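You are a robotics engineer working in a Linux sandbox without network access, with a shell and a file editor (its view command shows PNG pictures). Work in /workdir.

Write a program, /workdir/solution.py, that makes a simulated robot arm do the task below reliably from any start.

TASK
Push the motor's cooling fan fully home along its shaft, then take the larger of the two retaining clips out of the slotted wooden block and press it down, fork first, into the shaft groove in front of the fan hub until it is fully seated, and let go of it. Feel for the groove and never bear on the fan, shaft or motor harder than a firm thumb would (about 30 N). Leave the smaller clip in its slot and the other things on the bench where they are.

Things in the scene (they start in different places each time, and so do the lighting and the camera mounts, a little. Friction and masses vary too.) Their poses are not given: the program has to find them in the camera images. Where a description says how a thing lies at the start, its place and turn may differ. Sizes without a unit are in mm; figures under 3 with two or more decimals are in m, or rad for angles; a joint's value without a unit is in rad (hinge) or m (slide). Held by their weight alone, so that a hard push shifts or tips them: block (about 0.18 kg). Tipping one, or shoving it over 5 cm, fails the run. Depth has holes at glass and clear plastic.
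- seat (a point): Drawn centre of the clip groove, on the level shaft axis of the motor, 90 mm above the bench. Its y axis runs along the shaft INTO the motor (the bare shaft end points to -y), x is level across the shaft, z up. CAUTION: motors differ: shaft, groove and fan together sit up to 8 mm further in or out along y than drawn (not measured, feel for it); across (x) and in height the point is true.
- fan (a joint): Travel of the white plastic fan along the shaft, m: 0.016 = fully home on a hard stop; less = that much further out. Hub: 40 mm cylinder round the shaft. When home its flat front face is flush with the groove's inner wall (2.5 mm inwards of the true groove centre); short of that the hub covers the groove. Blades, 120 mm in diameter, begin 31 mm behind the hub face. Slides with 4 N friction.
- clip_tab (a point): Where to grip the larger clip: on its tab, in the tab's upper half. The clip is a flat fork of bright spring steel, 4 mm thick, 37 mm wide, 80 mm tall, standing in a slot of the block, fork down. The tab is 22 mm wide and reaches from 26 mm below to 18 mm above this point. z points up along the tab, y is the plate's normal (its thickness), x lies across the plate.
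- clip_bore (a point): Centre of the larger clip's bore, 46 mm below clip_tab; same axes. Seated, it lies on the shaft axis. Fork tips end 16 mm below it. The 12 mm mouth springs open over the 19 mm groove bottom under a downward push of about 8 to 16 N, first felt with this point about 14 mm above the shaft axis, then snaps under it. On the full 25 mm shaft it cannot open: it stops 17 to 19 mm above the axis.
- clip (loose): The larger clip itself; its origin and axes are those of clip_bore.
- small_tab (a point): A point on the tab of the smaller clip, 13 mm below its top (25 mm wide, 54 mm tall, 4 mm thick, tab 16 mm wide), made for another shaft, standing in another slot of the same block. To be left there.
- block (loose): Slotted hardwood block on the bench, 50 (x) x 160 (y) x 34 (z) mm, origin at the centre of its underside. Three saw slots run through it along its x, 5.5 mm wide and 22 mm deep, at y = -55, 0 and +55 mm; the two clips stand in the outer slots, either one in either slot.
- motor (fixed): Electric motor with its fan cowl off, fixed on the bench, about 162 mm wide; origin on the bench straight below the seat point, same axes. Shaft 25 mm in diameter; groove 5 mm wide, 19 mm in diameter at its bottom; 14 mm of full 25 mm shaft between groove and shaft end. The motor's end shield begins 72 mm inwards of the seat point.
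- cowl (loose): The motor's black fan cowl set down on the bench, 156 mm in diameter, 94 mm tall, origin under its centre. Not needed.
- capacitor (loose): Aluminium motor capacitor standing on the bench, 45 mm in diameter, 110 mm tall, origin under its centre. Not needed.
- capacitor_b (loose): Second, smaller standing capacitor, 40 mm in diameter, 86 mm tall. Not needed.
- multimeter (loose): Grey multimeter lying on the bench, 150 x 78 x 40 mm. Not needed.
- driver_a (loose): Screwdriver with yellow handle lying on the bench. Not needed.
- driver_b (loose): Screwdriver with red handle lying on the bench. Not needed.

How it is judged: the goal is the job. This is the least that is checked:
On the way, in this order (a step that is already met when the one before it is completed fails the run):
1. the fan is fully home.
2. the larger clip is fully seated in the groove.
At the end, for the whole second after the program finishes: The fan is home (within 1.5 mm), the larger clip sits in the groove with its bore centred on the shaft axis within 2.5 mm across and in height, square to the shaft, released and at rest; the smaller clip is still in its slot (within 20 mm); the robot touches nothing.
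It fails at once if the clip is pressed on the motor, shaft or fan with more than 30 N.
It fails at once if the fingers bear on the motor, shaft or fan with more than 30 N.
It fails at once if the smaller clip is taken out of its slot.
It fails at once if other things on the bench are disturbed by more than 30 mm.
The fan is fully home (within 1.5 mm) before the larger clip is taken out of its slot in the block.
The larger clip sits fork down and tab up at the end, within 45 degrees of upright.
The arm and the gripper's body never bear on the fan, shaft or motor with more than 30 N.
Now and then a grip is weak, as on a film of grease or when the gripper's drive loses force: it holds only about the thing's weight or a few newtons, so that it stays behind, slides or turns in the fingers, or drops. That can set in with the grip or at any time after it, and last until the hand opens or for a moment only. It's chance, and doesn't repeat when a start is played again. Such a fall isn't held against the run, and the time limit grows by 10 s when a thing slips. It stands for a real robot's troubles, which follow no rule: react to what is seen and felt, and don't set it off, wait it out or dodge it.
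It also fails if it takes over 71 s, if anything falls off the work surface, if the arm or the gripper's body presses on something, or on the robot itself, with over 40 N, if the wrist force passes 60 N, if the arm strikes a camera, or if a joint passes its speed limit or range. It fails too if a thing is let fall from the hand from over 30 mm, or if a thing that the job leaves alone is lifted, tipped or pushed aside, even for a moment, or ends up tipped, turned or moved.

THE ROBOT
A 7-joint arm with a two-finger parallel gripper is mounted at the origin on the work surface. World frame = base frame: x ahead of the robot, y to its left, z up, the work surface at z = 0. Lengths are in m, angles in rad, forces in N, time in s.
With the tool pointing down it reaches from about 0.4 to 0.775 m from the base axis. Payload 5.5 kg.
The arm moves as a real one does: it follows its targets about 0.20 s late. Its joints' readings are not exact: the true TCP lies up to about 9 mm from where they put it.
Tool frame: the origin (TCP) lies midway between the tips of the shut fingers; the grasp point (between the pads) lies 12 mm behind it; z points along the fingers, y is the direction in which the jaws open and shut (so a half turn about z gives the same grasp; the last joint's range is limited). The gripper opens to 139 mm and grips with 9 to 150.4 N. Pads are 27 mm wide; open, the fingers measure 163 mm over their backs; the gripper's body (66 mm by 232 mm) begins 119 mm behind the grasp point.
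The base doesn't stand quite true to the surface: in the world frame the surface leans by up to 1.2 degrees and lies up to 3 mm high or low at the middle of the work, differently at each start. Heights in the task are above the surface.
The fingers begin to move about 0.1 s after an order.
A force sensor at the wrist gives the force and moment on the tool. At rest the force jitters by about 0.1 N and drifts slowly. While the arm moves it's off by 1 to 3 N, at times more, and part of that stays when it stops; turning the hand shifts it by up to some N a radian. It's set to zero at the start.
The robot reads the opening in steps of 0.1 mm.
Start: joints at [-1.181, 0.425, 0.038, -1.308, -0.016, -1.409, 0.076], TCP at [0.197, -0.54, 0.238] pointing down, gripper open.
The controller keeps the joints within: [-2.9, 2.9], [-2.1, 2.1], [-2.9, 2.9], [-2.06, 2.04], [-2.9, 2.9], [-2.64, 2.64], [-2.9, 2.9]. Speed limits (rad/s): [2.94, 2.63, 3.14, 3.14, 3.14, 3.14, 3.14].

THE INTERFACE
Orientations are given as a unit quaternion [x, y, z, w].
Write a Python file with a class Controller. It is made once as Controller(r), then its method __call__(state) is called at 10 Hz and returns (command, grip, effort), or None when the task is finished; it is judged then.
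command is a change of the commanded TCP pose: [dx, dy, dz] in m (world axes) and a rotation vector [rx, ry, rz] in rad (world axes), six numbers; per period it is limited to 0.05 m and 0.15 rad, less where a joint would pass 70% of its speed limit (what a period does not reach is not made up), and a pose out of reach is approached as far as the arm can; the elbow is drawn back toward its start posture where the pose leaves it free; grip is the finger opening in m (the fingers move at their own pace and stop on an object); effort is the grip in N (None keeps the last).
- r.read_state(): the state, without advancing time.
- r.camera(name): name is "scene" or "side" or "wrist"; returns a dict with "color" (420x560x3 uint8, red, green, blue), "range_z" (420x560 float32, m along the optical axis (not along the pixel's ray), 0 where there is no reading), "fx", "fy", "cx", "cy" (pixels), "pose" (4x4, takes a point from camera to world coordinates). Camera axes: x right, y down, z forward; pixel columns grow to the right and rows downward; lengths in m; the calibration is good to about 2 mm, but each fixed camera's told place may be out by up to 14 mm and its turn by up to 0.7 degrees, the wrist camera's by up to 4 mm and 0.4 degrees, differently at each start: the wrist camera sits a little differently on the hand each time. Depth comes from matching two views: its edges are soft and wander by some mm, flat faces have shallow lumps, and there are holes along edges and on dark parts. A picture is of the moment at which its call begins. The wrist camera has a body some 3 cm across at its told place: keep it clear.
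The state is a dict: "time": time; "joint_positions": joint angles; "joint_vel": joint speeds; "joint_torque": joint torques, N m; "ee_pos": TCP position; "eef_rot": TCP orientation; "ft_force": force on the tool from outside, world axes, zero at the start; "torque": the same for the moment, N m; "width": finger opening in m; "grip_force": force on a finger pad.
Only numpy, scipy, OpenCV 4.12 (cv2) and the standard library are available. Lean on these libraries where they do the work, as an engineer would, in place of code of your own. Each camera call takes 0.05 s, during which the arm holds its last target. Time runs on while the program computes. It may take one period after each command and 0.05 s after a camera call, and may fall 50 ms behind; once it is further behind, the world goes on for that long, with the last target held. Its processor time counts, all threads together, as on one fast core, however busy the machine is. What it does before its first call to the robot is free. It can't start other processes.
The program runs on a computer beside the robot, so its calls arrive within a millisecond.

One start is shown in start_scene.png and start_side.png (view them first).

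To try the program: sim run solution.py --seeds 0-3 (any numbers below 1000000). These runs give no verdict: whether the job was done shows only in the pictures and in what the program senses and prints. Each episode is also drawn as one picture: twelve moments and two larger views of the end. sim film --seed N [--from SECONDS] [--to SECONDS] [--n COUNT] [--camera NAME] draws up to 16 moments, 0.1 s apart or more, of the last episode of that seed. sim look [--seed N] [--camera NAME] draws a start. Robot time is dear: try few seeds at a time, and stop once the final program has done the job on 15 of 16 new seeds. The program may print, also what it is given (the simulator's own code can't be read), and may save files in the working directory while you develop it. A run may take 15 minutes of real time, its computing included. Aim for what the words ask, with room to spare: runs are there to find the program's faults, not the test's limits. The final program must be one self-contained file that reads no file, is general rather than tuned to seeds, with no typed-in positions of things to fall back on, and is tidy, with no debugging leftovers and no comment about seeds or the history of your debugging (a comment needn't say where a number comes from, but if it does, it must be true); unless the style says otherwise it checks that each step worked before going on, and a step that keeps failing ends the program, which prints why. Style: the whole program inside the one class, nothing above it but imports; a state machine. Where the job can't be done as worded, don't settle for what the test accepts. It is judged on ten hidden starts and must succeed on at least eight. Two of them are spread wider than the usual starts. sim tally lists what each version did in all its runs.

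View /workdir/start_scene.png

View /workdir/start_side.png

```bash
cd /workdir; ls -la; sim --help; sim run --help; sim look --help; sim film --help; nproc; python3 -c "import numpy,scipy,cv2;print(numpy.__version__,scipy.__version__,cv2.__version__)"; python3 -c "import matplotlib"
```

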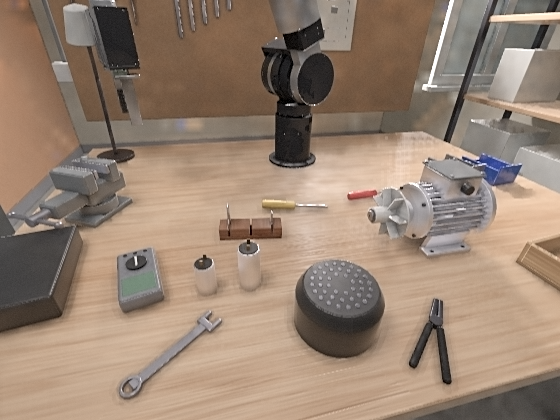

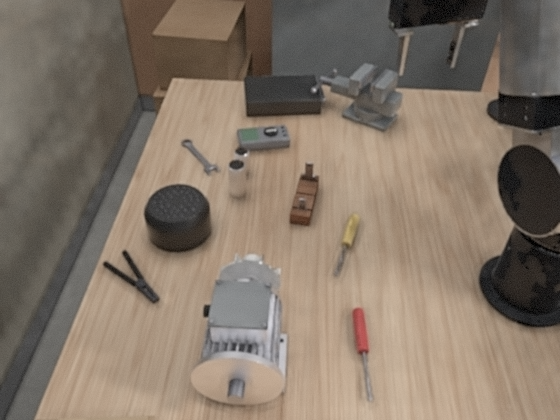

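```text
total 644
drwxr-xr-x  3 agent agent   4096 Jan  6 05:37 .
drwxr-xr-x 23 root  root    4096 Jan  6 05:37 ..
drwxr-xr-x  2 agent agent   4096 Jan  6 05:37 pics
-rw-r--r--  1 agent agent 325591 Jan  1  1970 start_scene.png
-rw-r--r--  1 agent agent 315715 Jan  1  1970 start_side.png
usage: sim [-h] {run,look,film,tally} ...

positional arguments:
  {run,look,film,tally}

options:
  -h, --help            show this help message and exit
usage: sim run [-h] [--seeds SEEDS] [--film] program

positional arguments:
  program

options:
  -h, --help     show this help message and exit
  --seeds SEEDS
  --film
usage: sim look [-h] [--seed SEED] [--camera CAMERA]

options:
  -h, --help       show this help message and exit
  --seed SEED
  --camera CAMERA
usage: sim film [-h] [--seed SEED] [--from START] [--to STOP] [--n N]
                [--camera CAMERA]

options:
  -h, --help       show this help message and exit
  --seed SEED
  --from START
  --to STOP
  --n N
  --camera CAMERA
4
2.3.5 1.16.1 4.12.0
Traceback (most recent call last):
  File "<string>", line 1, in <module>
    import matplotlib
ModuleNotFoundError: No module named 'matplotlib'
```

```bash
cd /workdir; for s in 1 2 3; do sim look --seed $s; done; sim look --seed 1 --camera wrist; ls pics; sim tally
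```

```text
picture: /workdir/pics/look_1.png
picture: /workdir/pics/look_2.png
picture: /workdir/pics/look_3.png
picture: /workdir/pics/look_4.png
look_1.png
look_2.png
look_3.png
look_4.png
no runs yet
```

View /workdir/pics/look_1.png

View /workdir/pics/look_2.png

View /workdir/pics/look_3.png

View /workdir/pics/look_4.png

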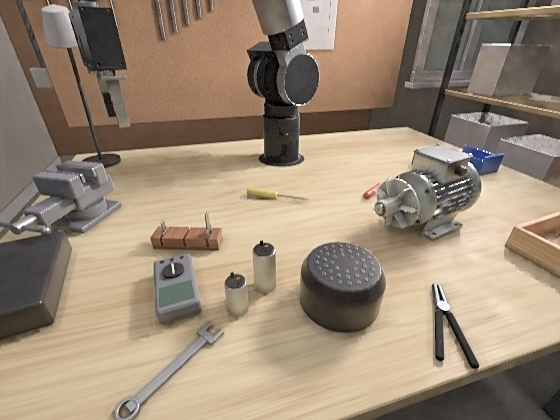

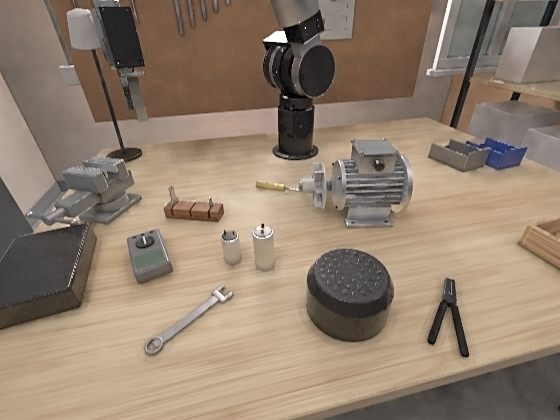

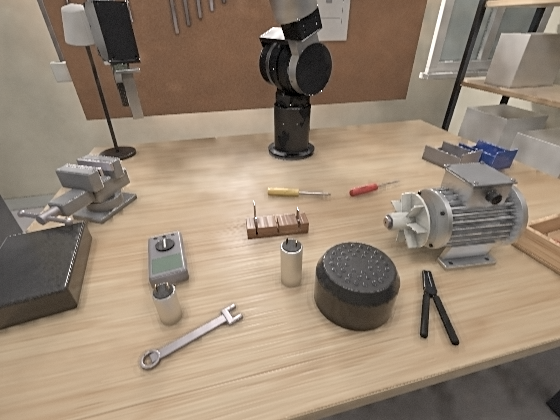

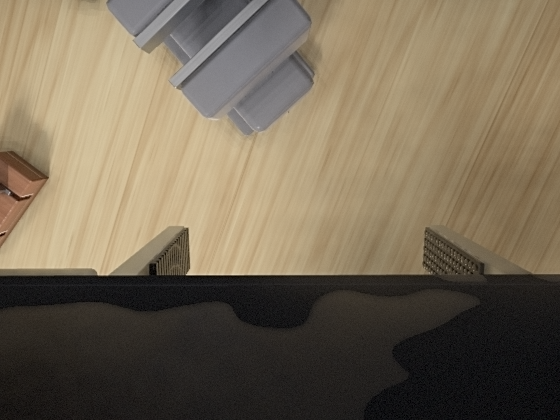

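```bash
cd /workdir; mkdir -p dev data; cat > dev/probe0.py <<'E'
import numpy as np, pickle, time
from scipy.spatial.transform import Rotation as R
class Controller:
    def __init__(s,r):
        s.r=r; s.k=0; s.log=[]; s.cams=[]
    def __call__(s,st):
        s.log.append(st)
        if s.k==0:
            print(st)
            for n in ('scene','side','wrist'):
                c=s.r.camera(n); s.cams.append((n,s.r.read_state(),c))
                print(n,{k:v for k,v in c.items() if k not in('color','range_z')})
            s.p=np.array(st['ee_pos']); s.R=R.from_quat(st['eef_rot']); print(s.R.as_matrix())
        s.k+=1
        tgt=np.array([0.5,-0.05,0.30])
        d=tgt-s.p; n=np.linalg.norm(d)
        if n>0.03: d*=0.03/n
        s.p=s.p+d
        if s.k==35:
            for n in ('scene','side','wrist'):
                c=s.r.camera(n); s.cams.append((n,s.r.read_state(),c))
        if s.k==50:
            pickle.dump((s.log,s.cams),open('/workdir/data/p0_%d.pkl'%(time.time()%100000),'wb'))
            return None
        return np.r_[d,0,0,0],(0.139 if s.k<36 else 0.0),20
E
sim run dev/probe0.py --seeds 0; ls data pics
```

```text
seed 0: ran (6.5 s)
  peaks (forces smoothed over 0.04 s; joint_speed as a share of its limit): {'wrist_N': 3.5, 'joint_speed': 0.22}
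  printed:
    {'time': 0.0, 'joint_positions': array([-1.18140006,  0.42538454,  0.03767875, -1.30832863, -0.01553087,
           -1.40882225,  0.07640745]), 'joint_vel': array([-7.46235093e-04, -3.54757970e-04, -7.43040391e-04,  1.88939754e-04,
            4.70033038e-04,  1.96869216e-03,  7.03467570e-05]), 'joint_torque': array([-3.92309552e-01, -6.07819303e+01, -3.10197726e+00,  2.88019795e+01,
           -1.89321105e+00,  7.63253129e-02,  5.10684354e-03]), 'ee_pos': array([ 0.19714435, -0.54006949,  0.23812467]), 'eef_rot': array([ 8.19370325e-01, -5.73264468e-01, -2.26390359e-04, -2.61662460e-04]), 'ft_force': array([0., 0., 0.]), 'torque': array([-0.00310062, -0.00200559, -0.00466382]), 'grip_force': 0.0, 'width': 0.13872900000000002}
    scene {'fx': 287.0552858316279, 'fy': 287.0552858316279, 'cx': 281.49752283623707, 'cy': 209.04784202364377, 'pose': array([[ 0.24433301,  0.53348223, -0.80975187,  1.11695094],
           [ 0.96948878, -0.11732401,  0.2152361 , -0.32416527],
           [ 0.0198213 , -0.83763464, -0.54587117,  0.48214146],
           [ 0.        ,  0.        ,  0.        ,  1.        ]])}
    side {'fx': 527.9667924578475, 'fy': 527.9667924578475, 'cx': 281.66238242529744, 'cy': 204.02630692554123, 'pose': array([[-0.99828161, -0.05260738,  0.02581271,  0.50606443],
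           [-0.05459262,  0.67486026, -0.73592341,  0.75566373],
           [ 0.02129503, -0.73606799, -0.67657256,  0.93020304],
           [ 0.        ,  0.        ,  0.        ,  1.        ]])}
    wrist {'fx': 417.3909046615871, 'fy': 417.3909046615871, 'cx': 277.6965951366142, 'cy': 208.65597115427607, 'pose': array([[-9.39426434e-01, -3.36384371e-01, -6.57535616e-02,
             2.38358597e-01],
           [-3.42750570e-01,  9.22061978e-01,  1.79788083e-01,
            -5.97711547e-01],
           [ 1.50957850e-04,  1.91434748e-01, -9.81505331e-01,
             4.78629902e-01],
           [ 0.00000000e+00,  0.00000000e+00,  0.00000000e+00,
             1.00000000e+00]])}
    [[ 3.42735596e-01 -9.39431906e-01 -7.09915016e-05]
     [-9.39431669e-01 -3.42735562e-01  6.88360007e-04]
     [-6.70998666e-04 -1.69233813e-04 -9.99999761e-01]]
seed 0 drawn, picture: /workdir/pics/film_1_0.png
1 run
data:
p0_13883.pkl

pics:
film_1_0.png
look_1.png
look_2.png
look_3.png
look_4.png
```

```bash
cd /workdir; cat > dev/v0.py <<'E'
import pickle,glob,numpy as np,cv2
from scipy.spatial.transform import Rotation as R
np.set_printoptions(precision=4,suppress=True,linewidth=160)
log,cams=pickle.load(open(glob.glob('data/p0_*')[0],'rb'))
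for st in log: print(round(st['time'],2),st['ee_pos'],st['ft_force'],st['torque'],round(st['width'],4),round(st['grip_force'],1))
rows=[]
for n,st,c in cams:
    if n=='wrist':
        T=np.eye(4);T[:3,:3]=R.from_quat(st['eef_rot']).as_matrix();T[:3,3]=st['ee_pos']
        print(np.linalg.inv(T)@c['pose'])
    z=c['range_z'];v,u=np.mgrid[:420,:560]
    P=np.stack([(u-c['cx'])/c['fx']*z,(v-c['cy'])/c['fy']*z,z],-1)@c['pose'][:3,:3].T+c['pose'][:3,3]
    h=cv2.applyColorMap(np.clip((P[...,2]+.02)/.2*255,0,255).astype(np.uint8),cv2.COLORMAP_TURBO);h[z==0]=0
    rows.append(np.hstack([c['color'][...,::-1],h]))
cv2.imwrite('pics/a.png',np.vstack(rows[3:]))
E
python3 dev/v0.py
```

View /workdir/pics/a.png

View /workdir/pics/film_1_0.png

```text
0.0 [ 0.1971 -0.5401  0.2381] [0. 0. 0.] [-0.0031 -0.002  -0.0047] 0.1387 0.0
0.25 [ 0.1972 -0.5399  0.2381] [-1.1514 -2.4884  0.6917] [-0.2815  0.1253  0.005 ] 0.1387 0.0
0.35 [ 0.2013 -0.5311  0.237 ] [-2.1376 -1.194  -0.0829] [-0.3384  0.2378 -0.0058] 0.1387 0.0
0.45 [ 0.2138 -0.5112  0.2396] [-0.1902 -0.5868  0.4101] [-0.0914  0.0744  0.0097] 0.1387 0.0
0.55 [ 0.2298 -0.4879  0.2448] [-0.227   0.3136 -1.2117] [-0.0079  0.0042  0.0147] 0.1387 0.0
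0.65 [ 0.2458 -0.4632  0.2491] [-0.2872  1.3724  0.2562] [-0.0093 -0.0133 -0.0047] 0.1387 0.0
0.75 [ 0.2609 -0.4382  0.2525] [-2.2056 -1.22    0.8409] [ 0.0095  0.0312 -0.0127] 0.1387 0.0
0.85 [ 0.2766 -0.4129  0.2556] [ 0.0625 -1.3343  0.0811] [0.0004 0.0125 0.014 ] 0.1387 0.0
0.95 [ 0.2927 -0.3875  0.2587] [-0.8296 -0.9383 -0.9179] [ 0.0166  0.0212 -0.0137] 0.1387 0.0
1.05 [ 0.3092 -0.3625  0.2619] [0.1314 0.1766 0.3009] [-0.0024 -0.0103 -0.0073] 0.1387 0.0
1.15 [ 0.325  -0.3371  0.2651] [ 0.5468  0.1113 -0.0121] [0.0107 0.0199 0.0164] 0.1387 0.0
1.25 [ 0.3406 -0.3117  0.2683] [-0.4857  0.1321 -0.0463] [-0.0007  0.0093 -0.0011] 0.1387 0.0
1.35 [ 0.3563 -0.2863  0.2715] [-0.701   1.0912 -1.8271] [-0.0154  0.0253  0.0029] 0.1387 0.0
1.45 [ 0.372  -0.2609  0.2747] [-0.2183 -1.3005 -0.2029] [-0.0066  0.0144 -0.003 ] 0.1387 0.0
1.55 [ 0.3872 -0.2353  0.2776] [-0.3687  0.8704  0.1559] [ 0.0101  0.0294 -0.0076] 0.1387 0.0
1.65 [ 0.4023 -0.2098  0.2804] [0.0758 0.8086 1.1545] [ 0.0089  0.0323 -0.0035] 0.1387 0.0
1.75 [ 0.418  -0.1845  0.2842] [-0.2148  0.9203 -0.3282] [0.0188 0.0245 0.008 ] 0.1387 0.0
1.85 [ 0.4337 -0.1592  0.2881] [ 0.636  -0.2934 -0.5097] [-0.0097  0.016   0.0011] 0.1387 0.0
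1.95 [ 0.4493 -0.1339  0.2915] [ 1.4126 -0.1164 -0.6417] [0.0124 0.0117 0.0109] 0.1387 0.0
2.05 [ 0.4649 -0.1085  0.2946] [1.3914 0.2537 0.1738] [0.0009 0.0096 0.0049] 0.1387 0.0
2.15 [ 0.4804 -0.0833  0.2977] [ 0.0368  1.772  -0.1345] [ 0.1279 -0.0722 -0.0056] 0.1387 0.0
2.25 [ 0.4921 -0.0629  0.2992] [1.8308 2.3567 1.1129] [ 0.27   -0.1486 -0.0097] 0.1387 0.0
2.35 [ 0.4973 -0.0531  0.2997] [ 0.8228  1.5508 -0.3302] [ 0.1774 -0.0732  0.0175] 0.1387 0.0
2.45 [ 0.4988 -0.0509  0.3003] [ 0.0378  0.7681 -0.2175] [ 0.0477 -0.0155  0.0037] 0.1387 0.0
2.55 [ 0.4993 -0.0514  0.3009] [-0.1119 -0.0811 -0.0517] [-0.0057  0.0035  0.0015] 0.1387 0.0
2.65 [ 0.4996 -0.0518  0.301 ] [ 0.1852 -0.1562 -0.0696] [-0.005   0.0181 -0.0034] 0.1387 0.0
2.75 [ 0.4997 -0.0513  0.3008] [-0.0595  0.2023 -0.2848] [0.012  0.0066 0.0017] 0.1387 0.0
2.85 [ 0.4998 -0.0508  0.3005] [-0.0953 -0.1729  0.0029] [-0.      0.0057 -0.007 ] 0.1387 0.0
2.95 [ 0.4998 -0.0505  0.3004] [ 0.0451  0.0445 -0.1116] [0.0123 0.0143 0.0131] 0.1387 0.0
3.05 [ 0.4999 -0.0503  0.3004] [ 0.0516 -0.0731 -0.1582] [0.0206 0.0013 0.0044] 0.1387 0.0
3.15 [ 0.4999 -0.0502  0.3004] [ 0.1413 -0.0104 -0.3565] [-0.0054 -0.0016 -0.0059] 0.1387 0.0
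3.25 [ 0.4999 -0.0502  0.3004] [ 0.1057 -0.0766 -0.1073] [-0.0017  0.001   0.0087] 0.1387 0.0
3.35 [ 0.4999 -0.0501  0.3004] [ 0.0604 -0.0288  0.0798] [ 0.002   0.0039 -0.0071] 0.1387 0.0
3.45 [ 0.4999 -0.0501  0.3004] [ 0.0534  0.0136 -0.1318] [-0.0098  0.0099 -0.0013] 0.1387 0.0
3.55 [ 0.4999 -0.0501  0.3004] [ 0.0961 -0.0775 -0.0586] [-0.0052 -0.0036 -0.0085] 0.1387 0.0
3.8 [ 0.4999 -0.05    0.3003] [ 0.042   0.0332 -0.2338] [ 0.0108  0.007  -0.0005] 0.1387 0.0
3.9 [ 0.4999 -0.0501  0.3004] [ 0.0389 -0.1909 -0.3115] [ 0.0071  0.0011 -0.002 ] 0.1387 0.0
4.0 [ 0.4999 -0.0502  0.3005] [-0.2547  0.0918 -0.1643] [-0.0023  0.0138 -0.0093] 0.1207 0.0
4.1 [ 0.4999 -0.0502  0.3004] [-0.0926 -0.0751 -0.1313] [0.012  0.0193 0.0044] 0.0926 0.0
4.2 [ 0.4999 -0.0501  0.3003] [-0.0503  0.0709 -0.0347] [0.0041 0.0154 0.002 ] 0.0635 0.0
4.3 [ 0.4999 -0.0501  0.3003] [-0.0349  0.0771 -0.0668] [ 0.0091  0.0055 -0.0033] 0.0342 0.0
4.4 [ 0.4999 -0.0501  0.3003] [-0.1527  0.1165  0.017 ] [0.0054 0.0135 0.014 ] 0.0073 0.0
4.5 [ 0.4999 -0.0501  0.3004] [ 0.0602  0.081  -0.0518] [0.0087 0.0053 0.004 ] 0.0009 0.0
4.6 [ 0.4999 -0.0501  0.3004] [ 0.0401  0.1487 -0.1143] [ 0.0107  0.0085 -0.0082] 0.0004 0.0
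4.7 [ 0.4999 -0.0501  0.3004] [-0.1054  0.1758 -0.0843] [ 0.0009 -0.0003 -0.0058] 0.0004 0.0
4.8 [ 0.4999 -0.0501  0.3004] [ 0.0505  0.1179 -0.1646] [0.0163 0.0158 0.    ] 0.0004 0.0
4.9 [ 0.4999 -0.0501  0.3004] [ 0.0091  0.1385 -0.1466] [0.0061 0.004  0.0043] 0.0004 0.0
5.0 [ 0.4999 -0.0501  0.3004] [-0.0967  0.1125 -0.0031] [ 0.0118  0.0117 -0.0005] 0.0004 0.0
5.1 [ 0.4999 -0.0501  0.3004] [-0.0453  0.0166 -0.1715] [0.0223 0.     0.0043] 0.0004 0.0
5.2 [ 0.4999 -0.0501  0.3004] [-0.1417  0.0828 -0.2399] [-0.0041  0.0115 -0.0034] 0.0004 0.0
[[ 0.     -0.9816 -0.1908  0.0681]
 [ 1.     -0.      0.0003 -0.019 ]
 [-0.0003 -0.1908  0.9816 -0.2405]
 [ 0.      0.      0.      1.    ]]
[[-0.     -0.9816 -0.1908  0.0681]
 [ 1.     -0.0001  0.0002 -0.019 ]
 [-0.0003 -0.1908  0.9816 -0.2406]
 [ 0.      0.      0.      1.    ]]
```

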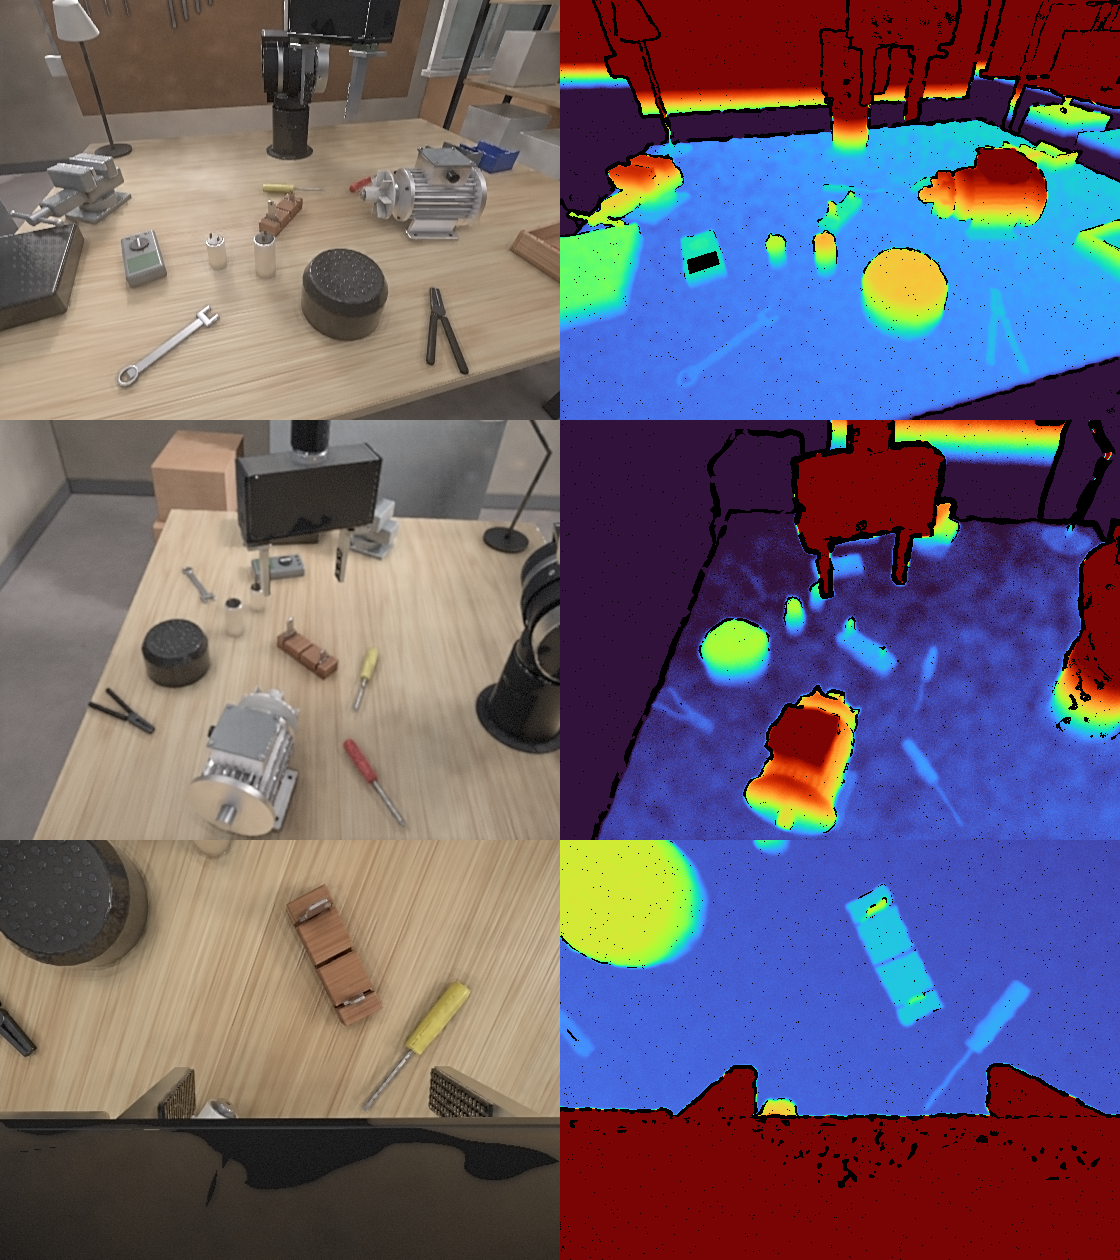

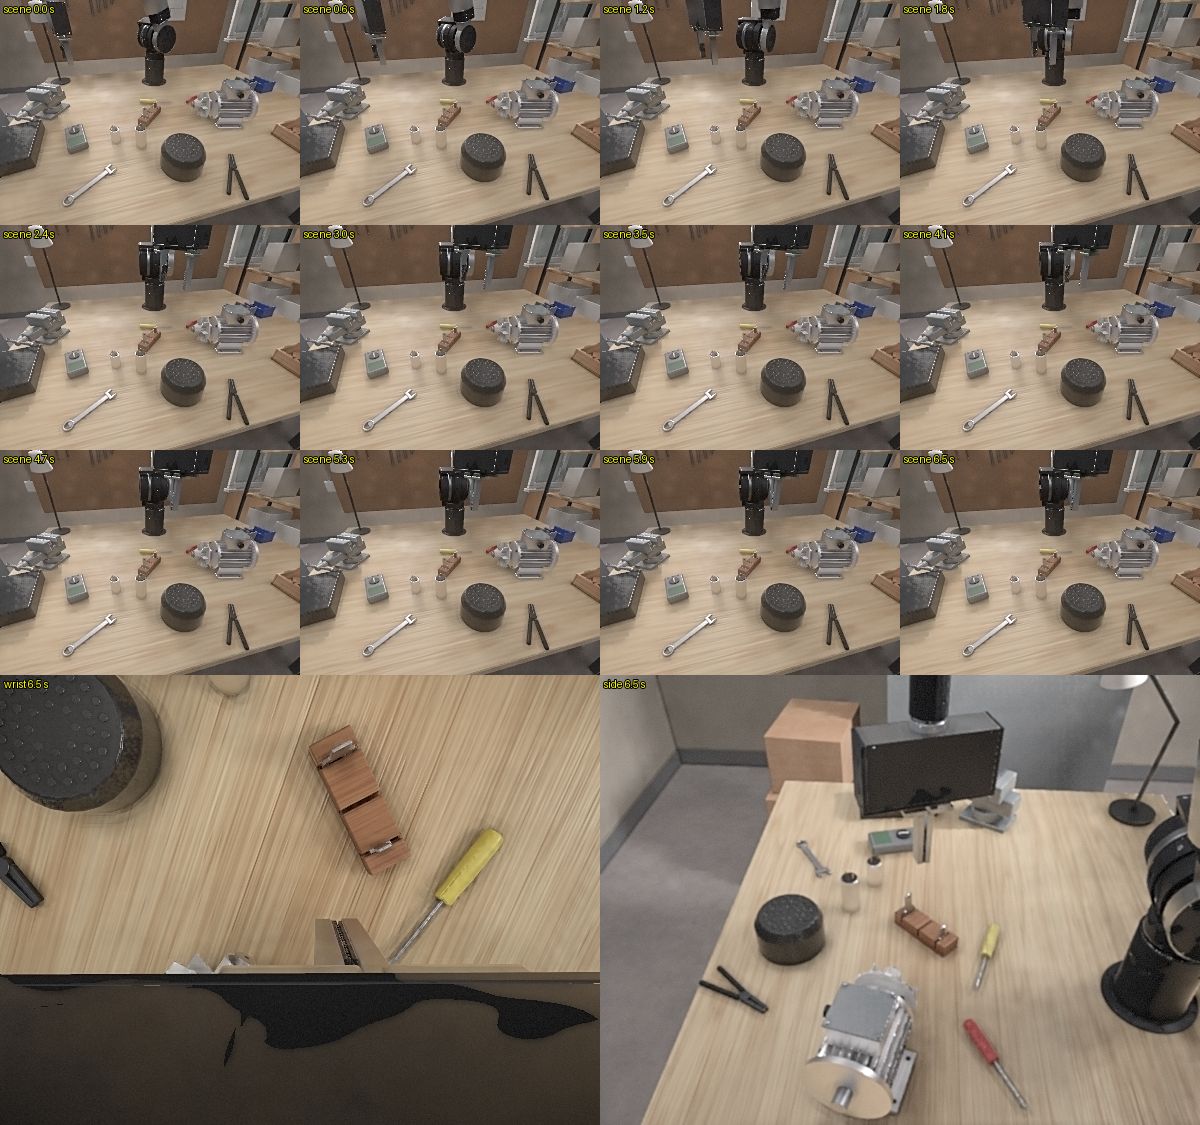

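```bash
cd /workdir; cat > dev/snap.py <<'E'
import numpy as np, pickle, glob
class Controller:
    def __init__(s,r): s.r=r
    def __call__(s,st):
        cams={n:s.r.camera(n) for n in ('scene','side','wrist')}
        k=len(glob.glob('/workdir/data/snap_*'))
        import os,time
        f='/workdir/data/snap_%d.pkl'%int(cams['scene']['pose'][0,3]*1e6)
        pickle.dump((st,cams),open(f,'wb')); print(f)
        return None
E
sim run dev/snap.py --seeds 0-11 | grep -v peaks; cat > dev/v1.py <<'E'
import pickle,glob,numpy as np,cv2
def cloud(c):
    z=c['range_z'];v,u=np.mgrid[:420,:560]
    P=np.stack([(u-c['cx'])/c['fx']*z,(v-c['cy'])/c['fy']*z,z],-1)@c['pose'][:3,:3].T+c['pose'][:3,3]
    return P[z>0],c['color'][z>0]
ims=[]
for f in sorted(glob.glob('data/snap_*')):
    st,cams=pickle.load(open(f,'rb'))
    im=np.zeros((400,450,3),np.uint8)
    P,C=map(np.vstack,zip(cloud(cams['scene']),cloud(cams['side'])))
    o=np.argsort(P[:,2]);P=P[o];C=C[o]
    i=(P[:,0]/.0025).astype(int);j=((P[:,1]+.55)/.0025).astype(int)
    m=(i>=0)&(i<400)&(j>=0)&(j<450)&(P[:,2]<.3)&(P[:,2]>-.05)
    im[i[m],j[m]]=C[m][:,::-1]
    cv2.putText(im,f[10:-4],(5,15),0,.5,(0,255,0))
    ims.append(im)
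cv2.imwrite('pics/a.png',np.vstack([np.hstack(ims[i:i+4]) for i in (0,4,8)]))
E
python3 dev/v1.py
```

View /workdir/pics/a.png

```text
seed 0: ran (1.45 s)
  printed:
    /workdir/data/snap_1116950.pkl
seed 1: ran (1.45 s)
  printed:
    /workdir/data/snap_1130146.pkl
seed 2: ran (1.45 s)
  printed:
    /workdir/data/snap_1131900.pkl
seed 3: ran (1.45 s)
  printed:
    /workdir/data/snap_1126118.pkl
seed 4: ran (1.45 s)
  printed:
    /workdir/data/snap_1137549.pkl
seed 5: ran (1.45 s)
  printed:
    /workdir/data/snap_1127093.pkl
seed 6: ran (1.45 s)
  printed:
    /workdir/data/snap_1127027.pkl
seed 7: ran (1.45 s)
  printed:
    /workdir/data/snap_1104751.pkl
seed 8: ran (1.45 s)
  printed:
    /workdir/data/snap_1157695.pkl
seed 9: ran (1.45 s)
  printed:
    /workdir/data/snap_1125418.pkl
seed 10: ran (1.45 s)
  printed:
    /workdir/data/snap_1126078.pkl
seed 11: ran (1.45 s)
  printed:
    /workdir/data/snap_1106467.pkl
12 run
```

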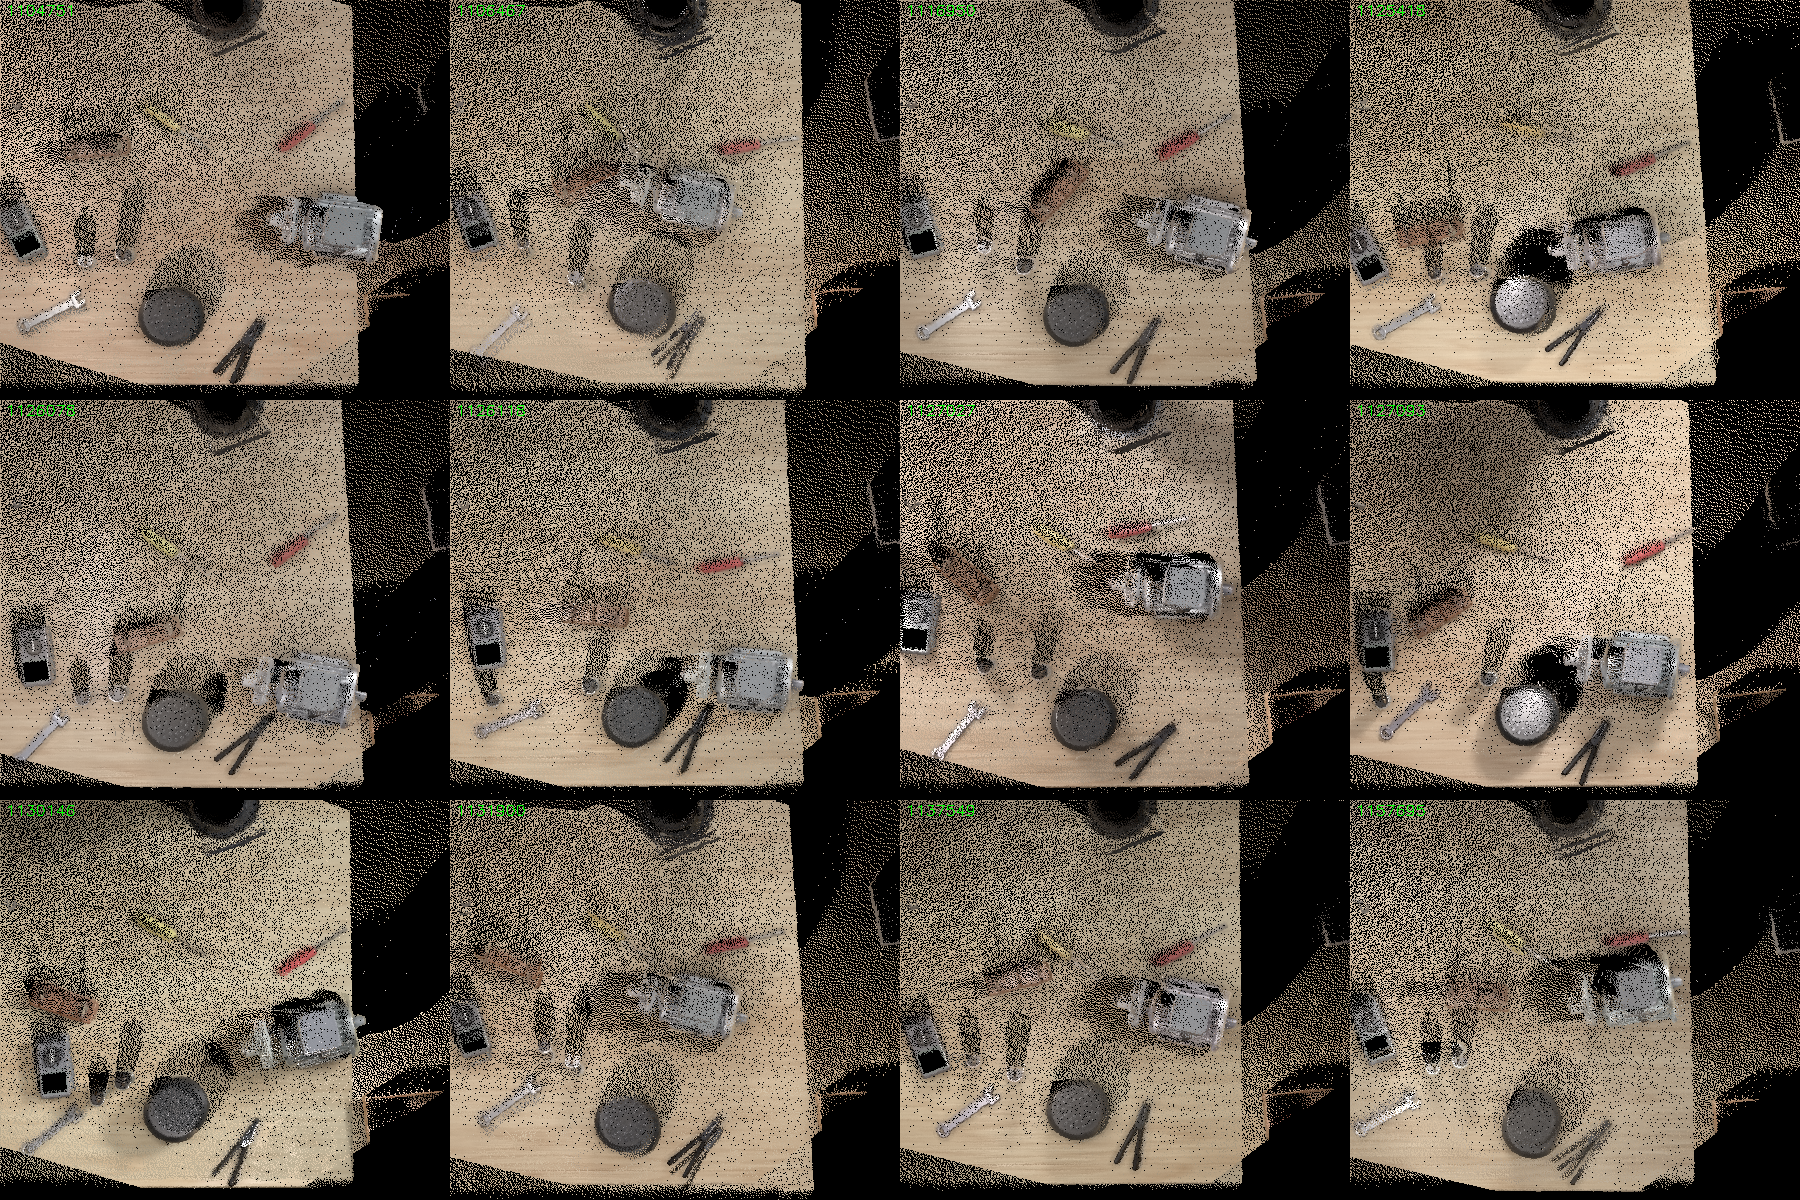

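```bash
cd /workdir; cat > dev/v2.py <<'E'
import pickle,glob,numpy as np,cv2,time
from scipy import ndimage
def cloud(c):
    z=c['range_z'];v,u=np.mgrid[:420,:560]
    P=np.stack([(u-c['cx'])/c['fx']*z,(v-c['cy'])/c['fy']*z,z],-1)@c['pose'][:3,:3].T+c['pose'][:3,3]
    g=cv2.morphologyEx(z,cv2.MORPH_GRADIENT,np.ones((3,3)))
    ok=(z>0)&(g<0.03)
    return P[ok],c['color'][ok]
def plane(P):
    P=P[(np.abs(P[:,2])<.045)][::7]
    A=np.c_[P[:,:2],np.ones(len(P))];m=np.ones(len(P),bool)
    for t in (.02,.01,.006,.004):
        k=np.linalg.lstsq(A[m],P[m,2],rcond=None)[0];m=np.abs(A@k-P[:,2])<t
    return k
for cam in ('scene','side'):
  ims=[]
  for f in sorted(glob.glob('data/snap_*')):
    st,cams=pickle.load(open(f,'rb'))
    P,C=cloud(cams[cam])
    r=np.hypot(P[:,0],P[:,1]);m=(r>.25)&(r<1)&(P[:,0]>.1)&(P[:,2]<.3)&(P[:,2]>-.05);P=P[m];C=C[m]
    k=plane(P);P[:,2]-=P[:,:2]@k[:2]+k[2]
    H=np.full((200,280),-1.)
    i=(P[:,0]/.005).astype(int);j=((P[:,1]+.8)/.005).astype(int);m=(j>=0)&(j<280)
    np.maximum.at(H,(i[m],j[m]),P[m,2])
    im=cv2.applyColorMap(np.clip((H+.01)/.23*255,0,255).astype(np.uint8),cv2.COLORMAP_TURBO);im[H<-.5]=0
    ims.append(cv2.resize(im,None,fx=1.6,fy=1.6,interpolation=0))
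  cv2.imwrite('pics/a_%s.png'%cam,np.vstack([np.hstack(ims[i:i+4]) for i in (0,4,8)]))
E
python3 dev/v2.py
```

View /workdir/pics/a_scene.png

View /workdir/pics/a_side.png

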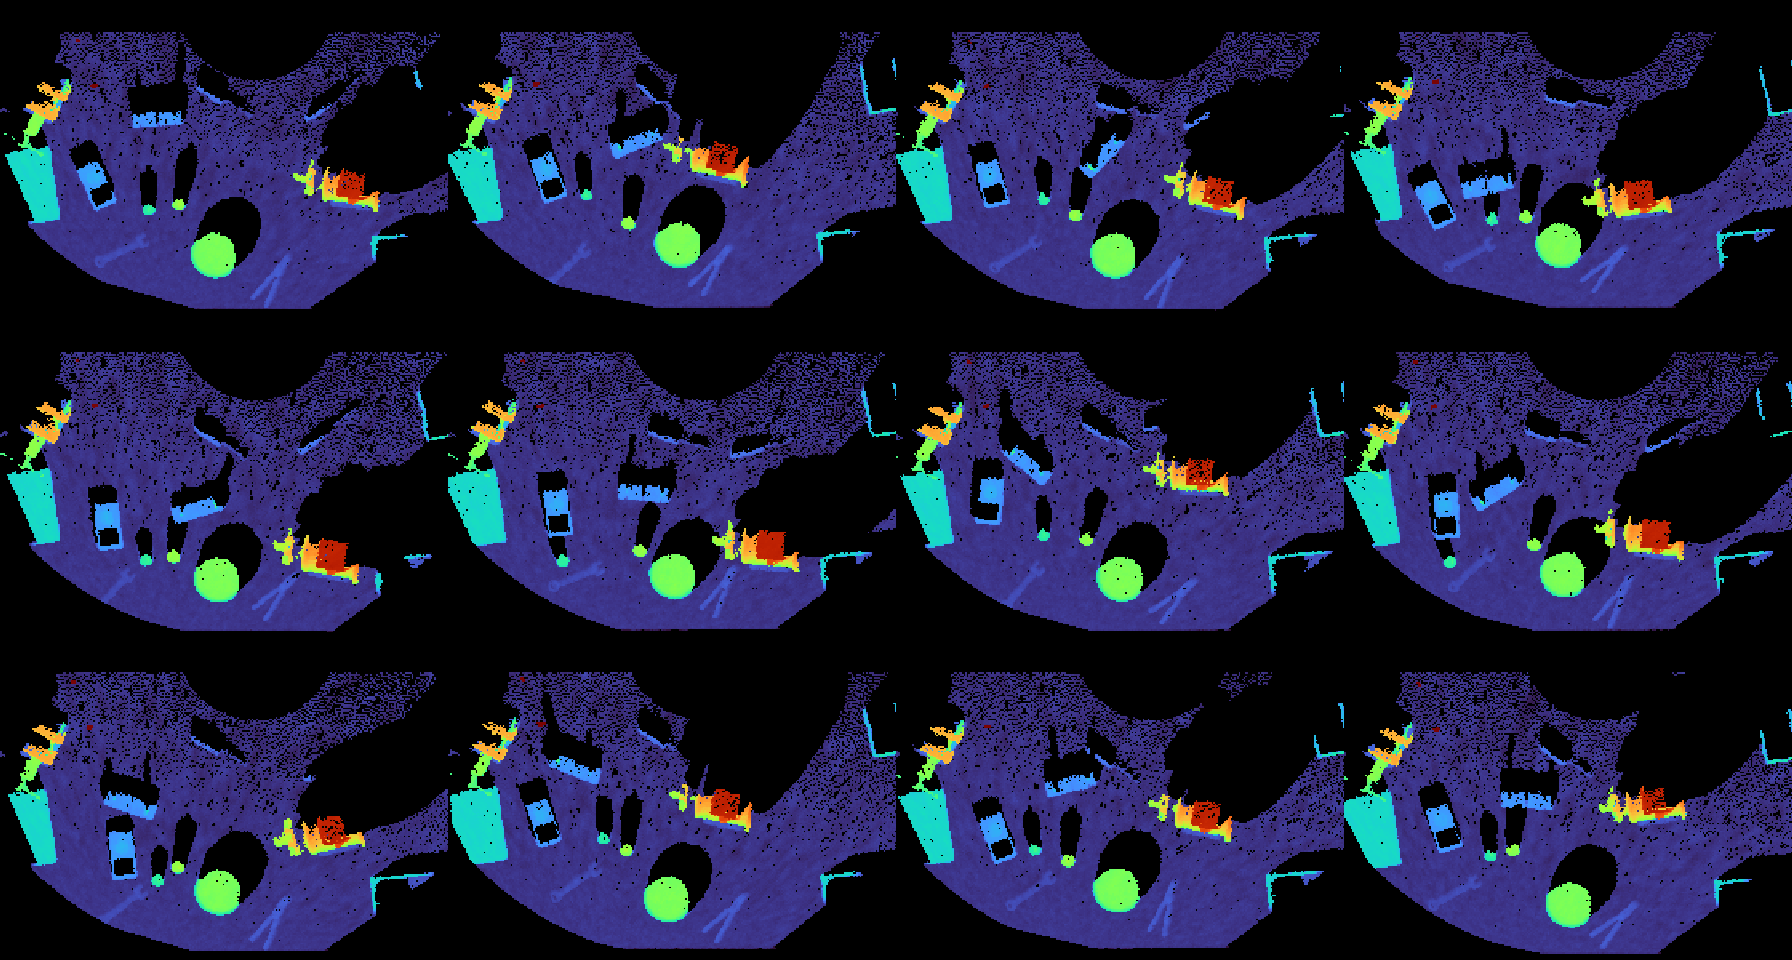

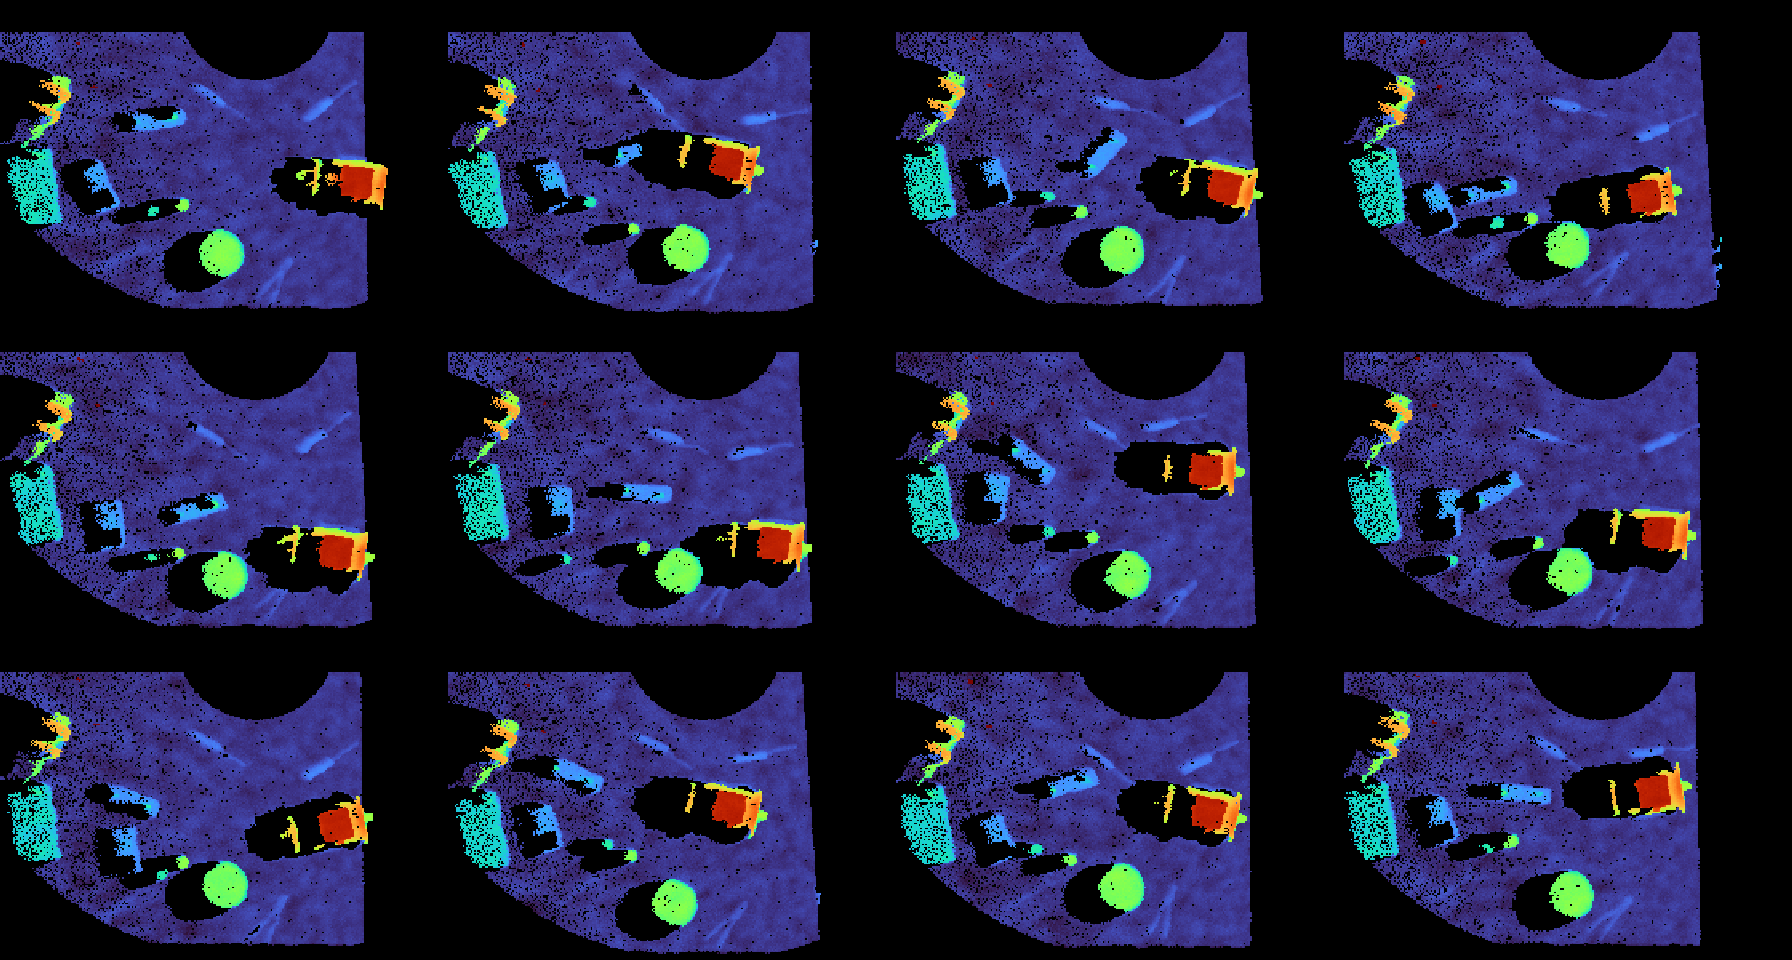

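```bash
cd /workdir; cat > dev/coarse.py <<'E'
import numpy as np,cv2
from scipy import ndimage
def cloud(c):
    z=c['range_z'];v,u=np.mgrid[:420,:560]
    P=np.stack([(u-c['cx'])/c['fx']*z,(v-c['cy'])/c['fy']*z,z],-1)@c['pose'][:3,:3].T+c['pose'][:3,3]
    g=cv2.morphologyEx(z,cv2.MORPH_GRADIENT,np.ones((3,3)))
    ok=(z>0)&(g<0.03)
    return P[ok],c['color'][ok]
def plane(P):
    P=P[(np.abs(P[:,2])<.045)][::7]
    A=np.c_[P[:,:2],np.ones(len(P))];m=np.ones(len(P),bool)
    for t in (.02,.01,.006,.004):
        k=np.linalg.lstsq(A[m],P[m,2],rcond=None)[0];m=np.abs(A@k-P[:,2])<t
    return k
def blobs(P,cell=.006,grow=1):
    ij=np.floor((P[:,:2]-P[:,:2].min(0))/cell).astype(int)
    g=np.zeros(ij.max(0)+1,bool);g[tuple(ij.T)]=1
    lab,n=ndimage.label(ndimage.binary_dilation(g,iterations=grow),np.ones((3,3)))
    l=lab[tuple(ij.T)]
    return [l==k for k in range(1,n+1)]
def coarse(cams):
    PP=[];CC=[]
    for n in('scene','side'):
        P,C=cloud(cams[n]);r=np.hypot(P[:,0],P[:,1]);m=(r>.25)&(r<1)&(P[:,0]>.1)&(P[:,2]<.3)&(P[:,2]>-.05);P=P[m];C=C[m]
        k=plane(P);P[:,2]-=P[:,:2]@k[:2]+k[2];PP.append(P);CC.append(C)
    P=np.vstack(PP);C=np.vstack(CC)
    T=P[(P[:,2]>.185)&(P[:,2]<.225)];T=T[max(blobs(T),key=np.sum)]
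    c=T[:,:2].mean(0)
    d=P[:,:2]-c;r=np.hypot(*d.T)
    m=(r>.125)&(r<.19)&(P[:,2]>.118)&(P[:,2]<.16)
    ax=-np.median(d[m],0);ax/=np.linalg.norm(ax)
    Cf=C.astype(float)
    m=(P[:,2]>.024)&(P[:,2]<.045)&((Cf[:,0]-Cf[:,2])>.25*Cf[:,0])
    B=P[m];out=[]
    for b in blobs(B):
        if b.sum()>60:
            (x,y),(w,h),a=cv2.minAreaRect(B[b,:2].astype(np.float32))
            if w<h:w,h,a=h,w,a+90
            out.append((abs(w-.165)+abs(h-.06),x,y,w,h,a,b.sum()))
    return c,ax,np.median(T[:,2]),sorted(out)
if __name__=='__main__':
    import glob,pickle
    np.set_printoptions(precision=3,suppress=True,linewidth=160)
    for f in sorted(glob.glob('data/snap_*')):
        c,ax,h,o=coarse(pickle.load(open(f,'rb'))[1]);print(f,c,np.degrees(np.arctan2(-ax[0],ax[1])).round(1),round(h,3),np.array(o[:2]).ravel())
E
python3 dev/coarse.py
```

```text
data/snap_1104751.pkl [0.57  0.313] -7.0 0.198 [  0.009   0.376  -0.305   0.166   0.052  95.    822.      0.082   0.8    -0.117   0.158   0.135 125.351 831.   ]
data/snap_1106467.pkl [0.507 0.071] -14.0 0.2 [  0.011   0.457  -0.212   0.165   0.071 110.753 864.      0.024   0.762  -0.017   0.141   0.06   21.374 192.   ]
data/snap_1116950.pkl [0.589 0.226] -12.0 0.198 [   0.005    0.479   -0.153    0.169    0.059  138.599 1459.       0.065    0.8     -0.103    0.164    0.124  118.862  731.   ]
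data/snap_1125418.pkl [0.613 0.138] 5.5 0.199 [   0.019    0.582   -0.347    0.167    0.076  103.403 1403.       0.068    0.776   -0.108    0.163    0.126  118.98   693.   ]
data/snap_1126078.pkl [0.729 0.247] -10.5 0.199 [   0.01     0.588   -0.18     0.169    0.055  108.147 1439.       0.041    0.851   -0.144    0.138    0.046   60.765  554.   ]
data/snap_1126118.pkl [0.701 0.218] -5.1 0.198 [  0.012   0.54   -0.186   0.164   0.049  86.837 960.      0.043   0.819  -0.087   0.16    0.098  97.229 632.   ]
data/snap_1127027.pkl [0.473 0.169] 1.1 0.199 [   0.011    0.445   -0.383    0.168    0.068   49.149 1243.       0.068    0.809   -0.083    0.167    0.127  119.672  853.   ]
data/snap_1127093.pkl [0.667 0.181] -8.0 0.199 [   0.01     0.535   -0.323    0.162    0.053  120.51  1305.       0.05     0.81    -0.1      0.16     0.105  106.241  673.   ]
data/snap_1130146.pkl [0.582 0.251] 12.6 0.198 [   0.006    0.507   -0.388    0.166    0.065   70.365 1355.       0.03     0.822   -0.142    0.144    0.051   57.489  605.   ]
data/snap_1131900.pkl [0.524 0.079] -11.3 0.198 [   0.015    0.843   -0.11     0.168    0.073   79.666  667.       0.024    0.416   -0.401    0.174    0.075   69.635 1109.   ]
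data/snap_1137549.pkl [0.541 0.178] -12.9 0.198 [  0.007   0.447  -0.251   0.164   0.054 105.387 968.      0.042   0.801  -0.1     0.158   0.095 102.019 663.   ]
data/snap_1157695.pkl [0.48  0.171] 6.2 0.199 [  0.018   0.49   -0.236   0.174   0.069  85.218 953.      0.054   0.871  -0.116   0.132   0.038  65.767 659.   ]
```

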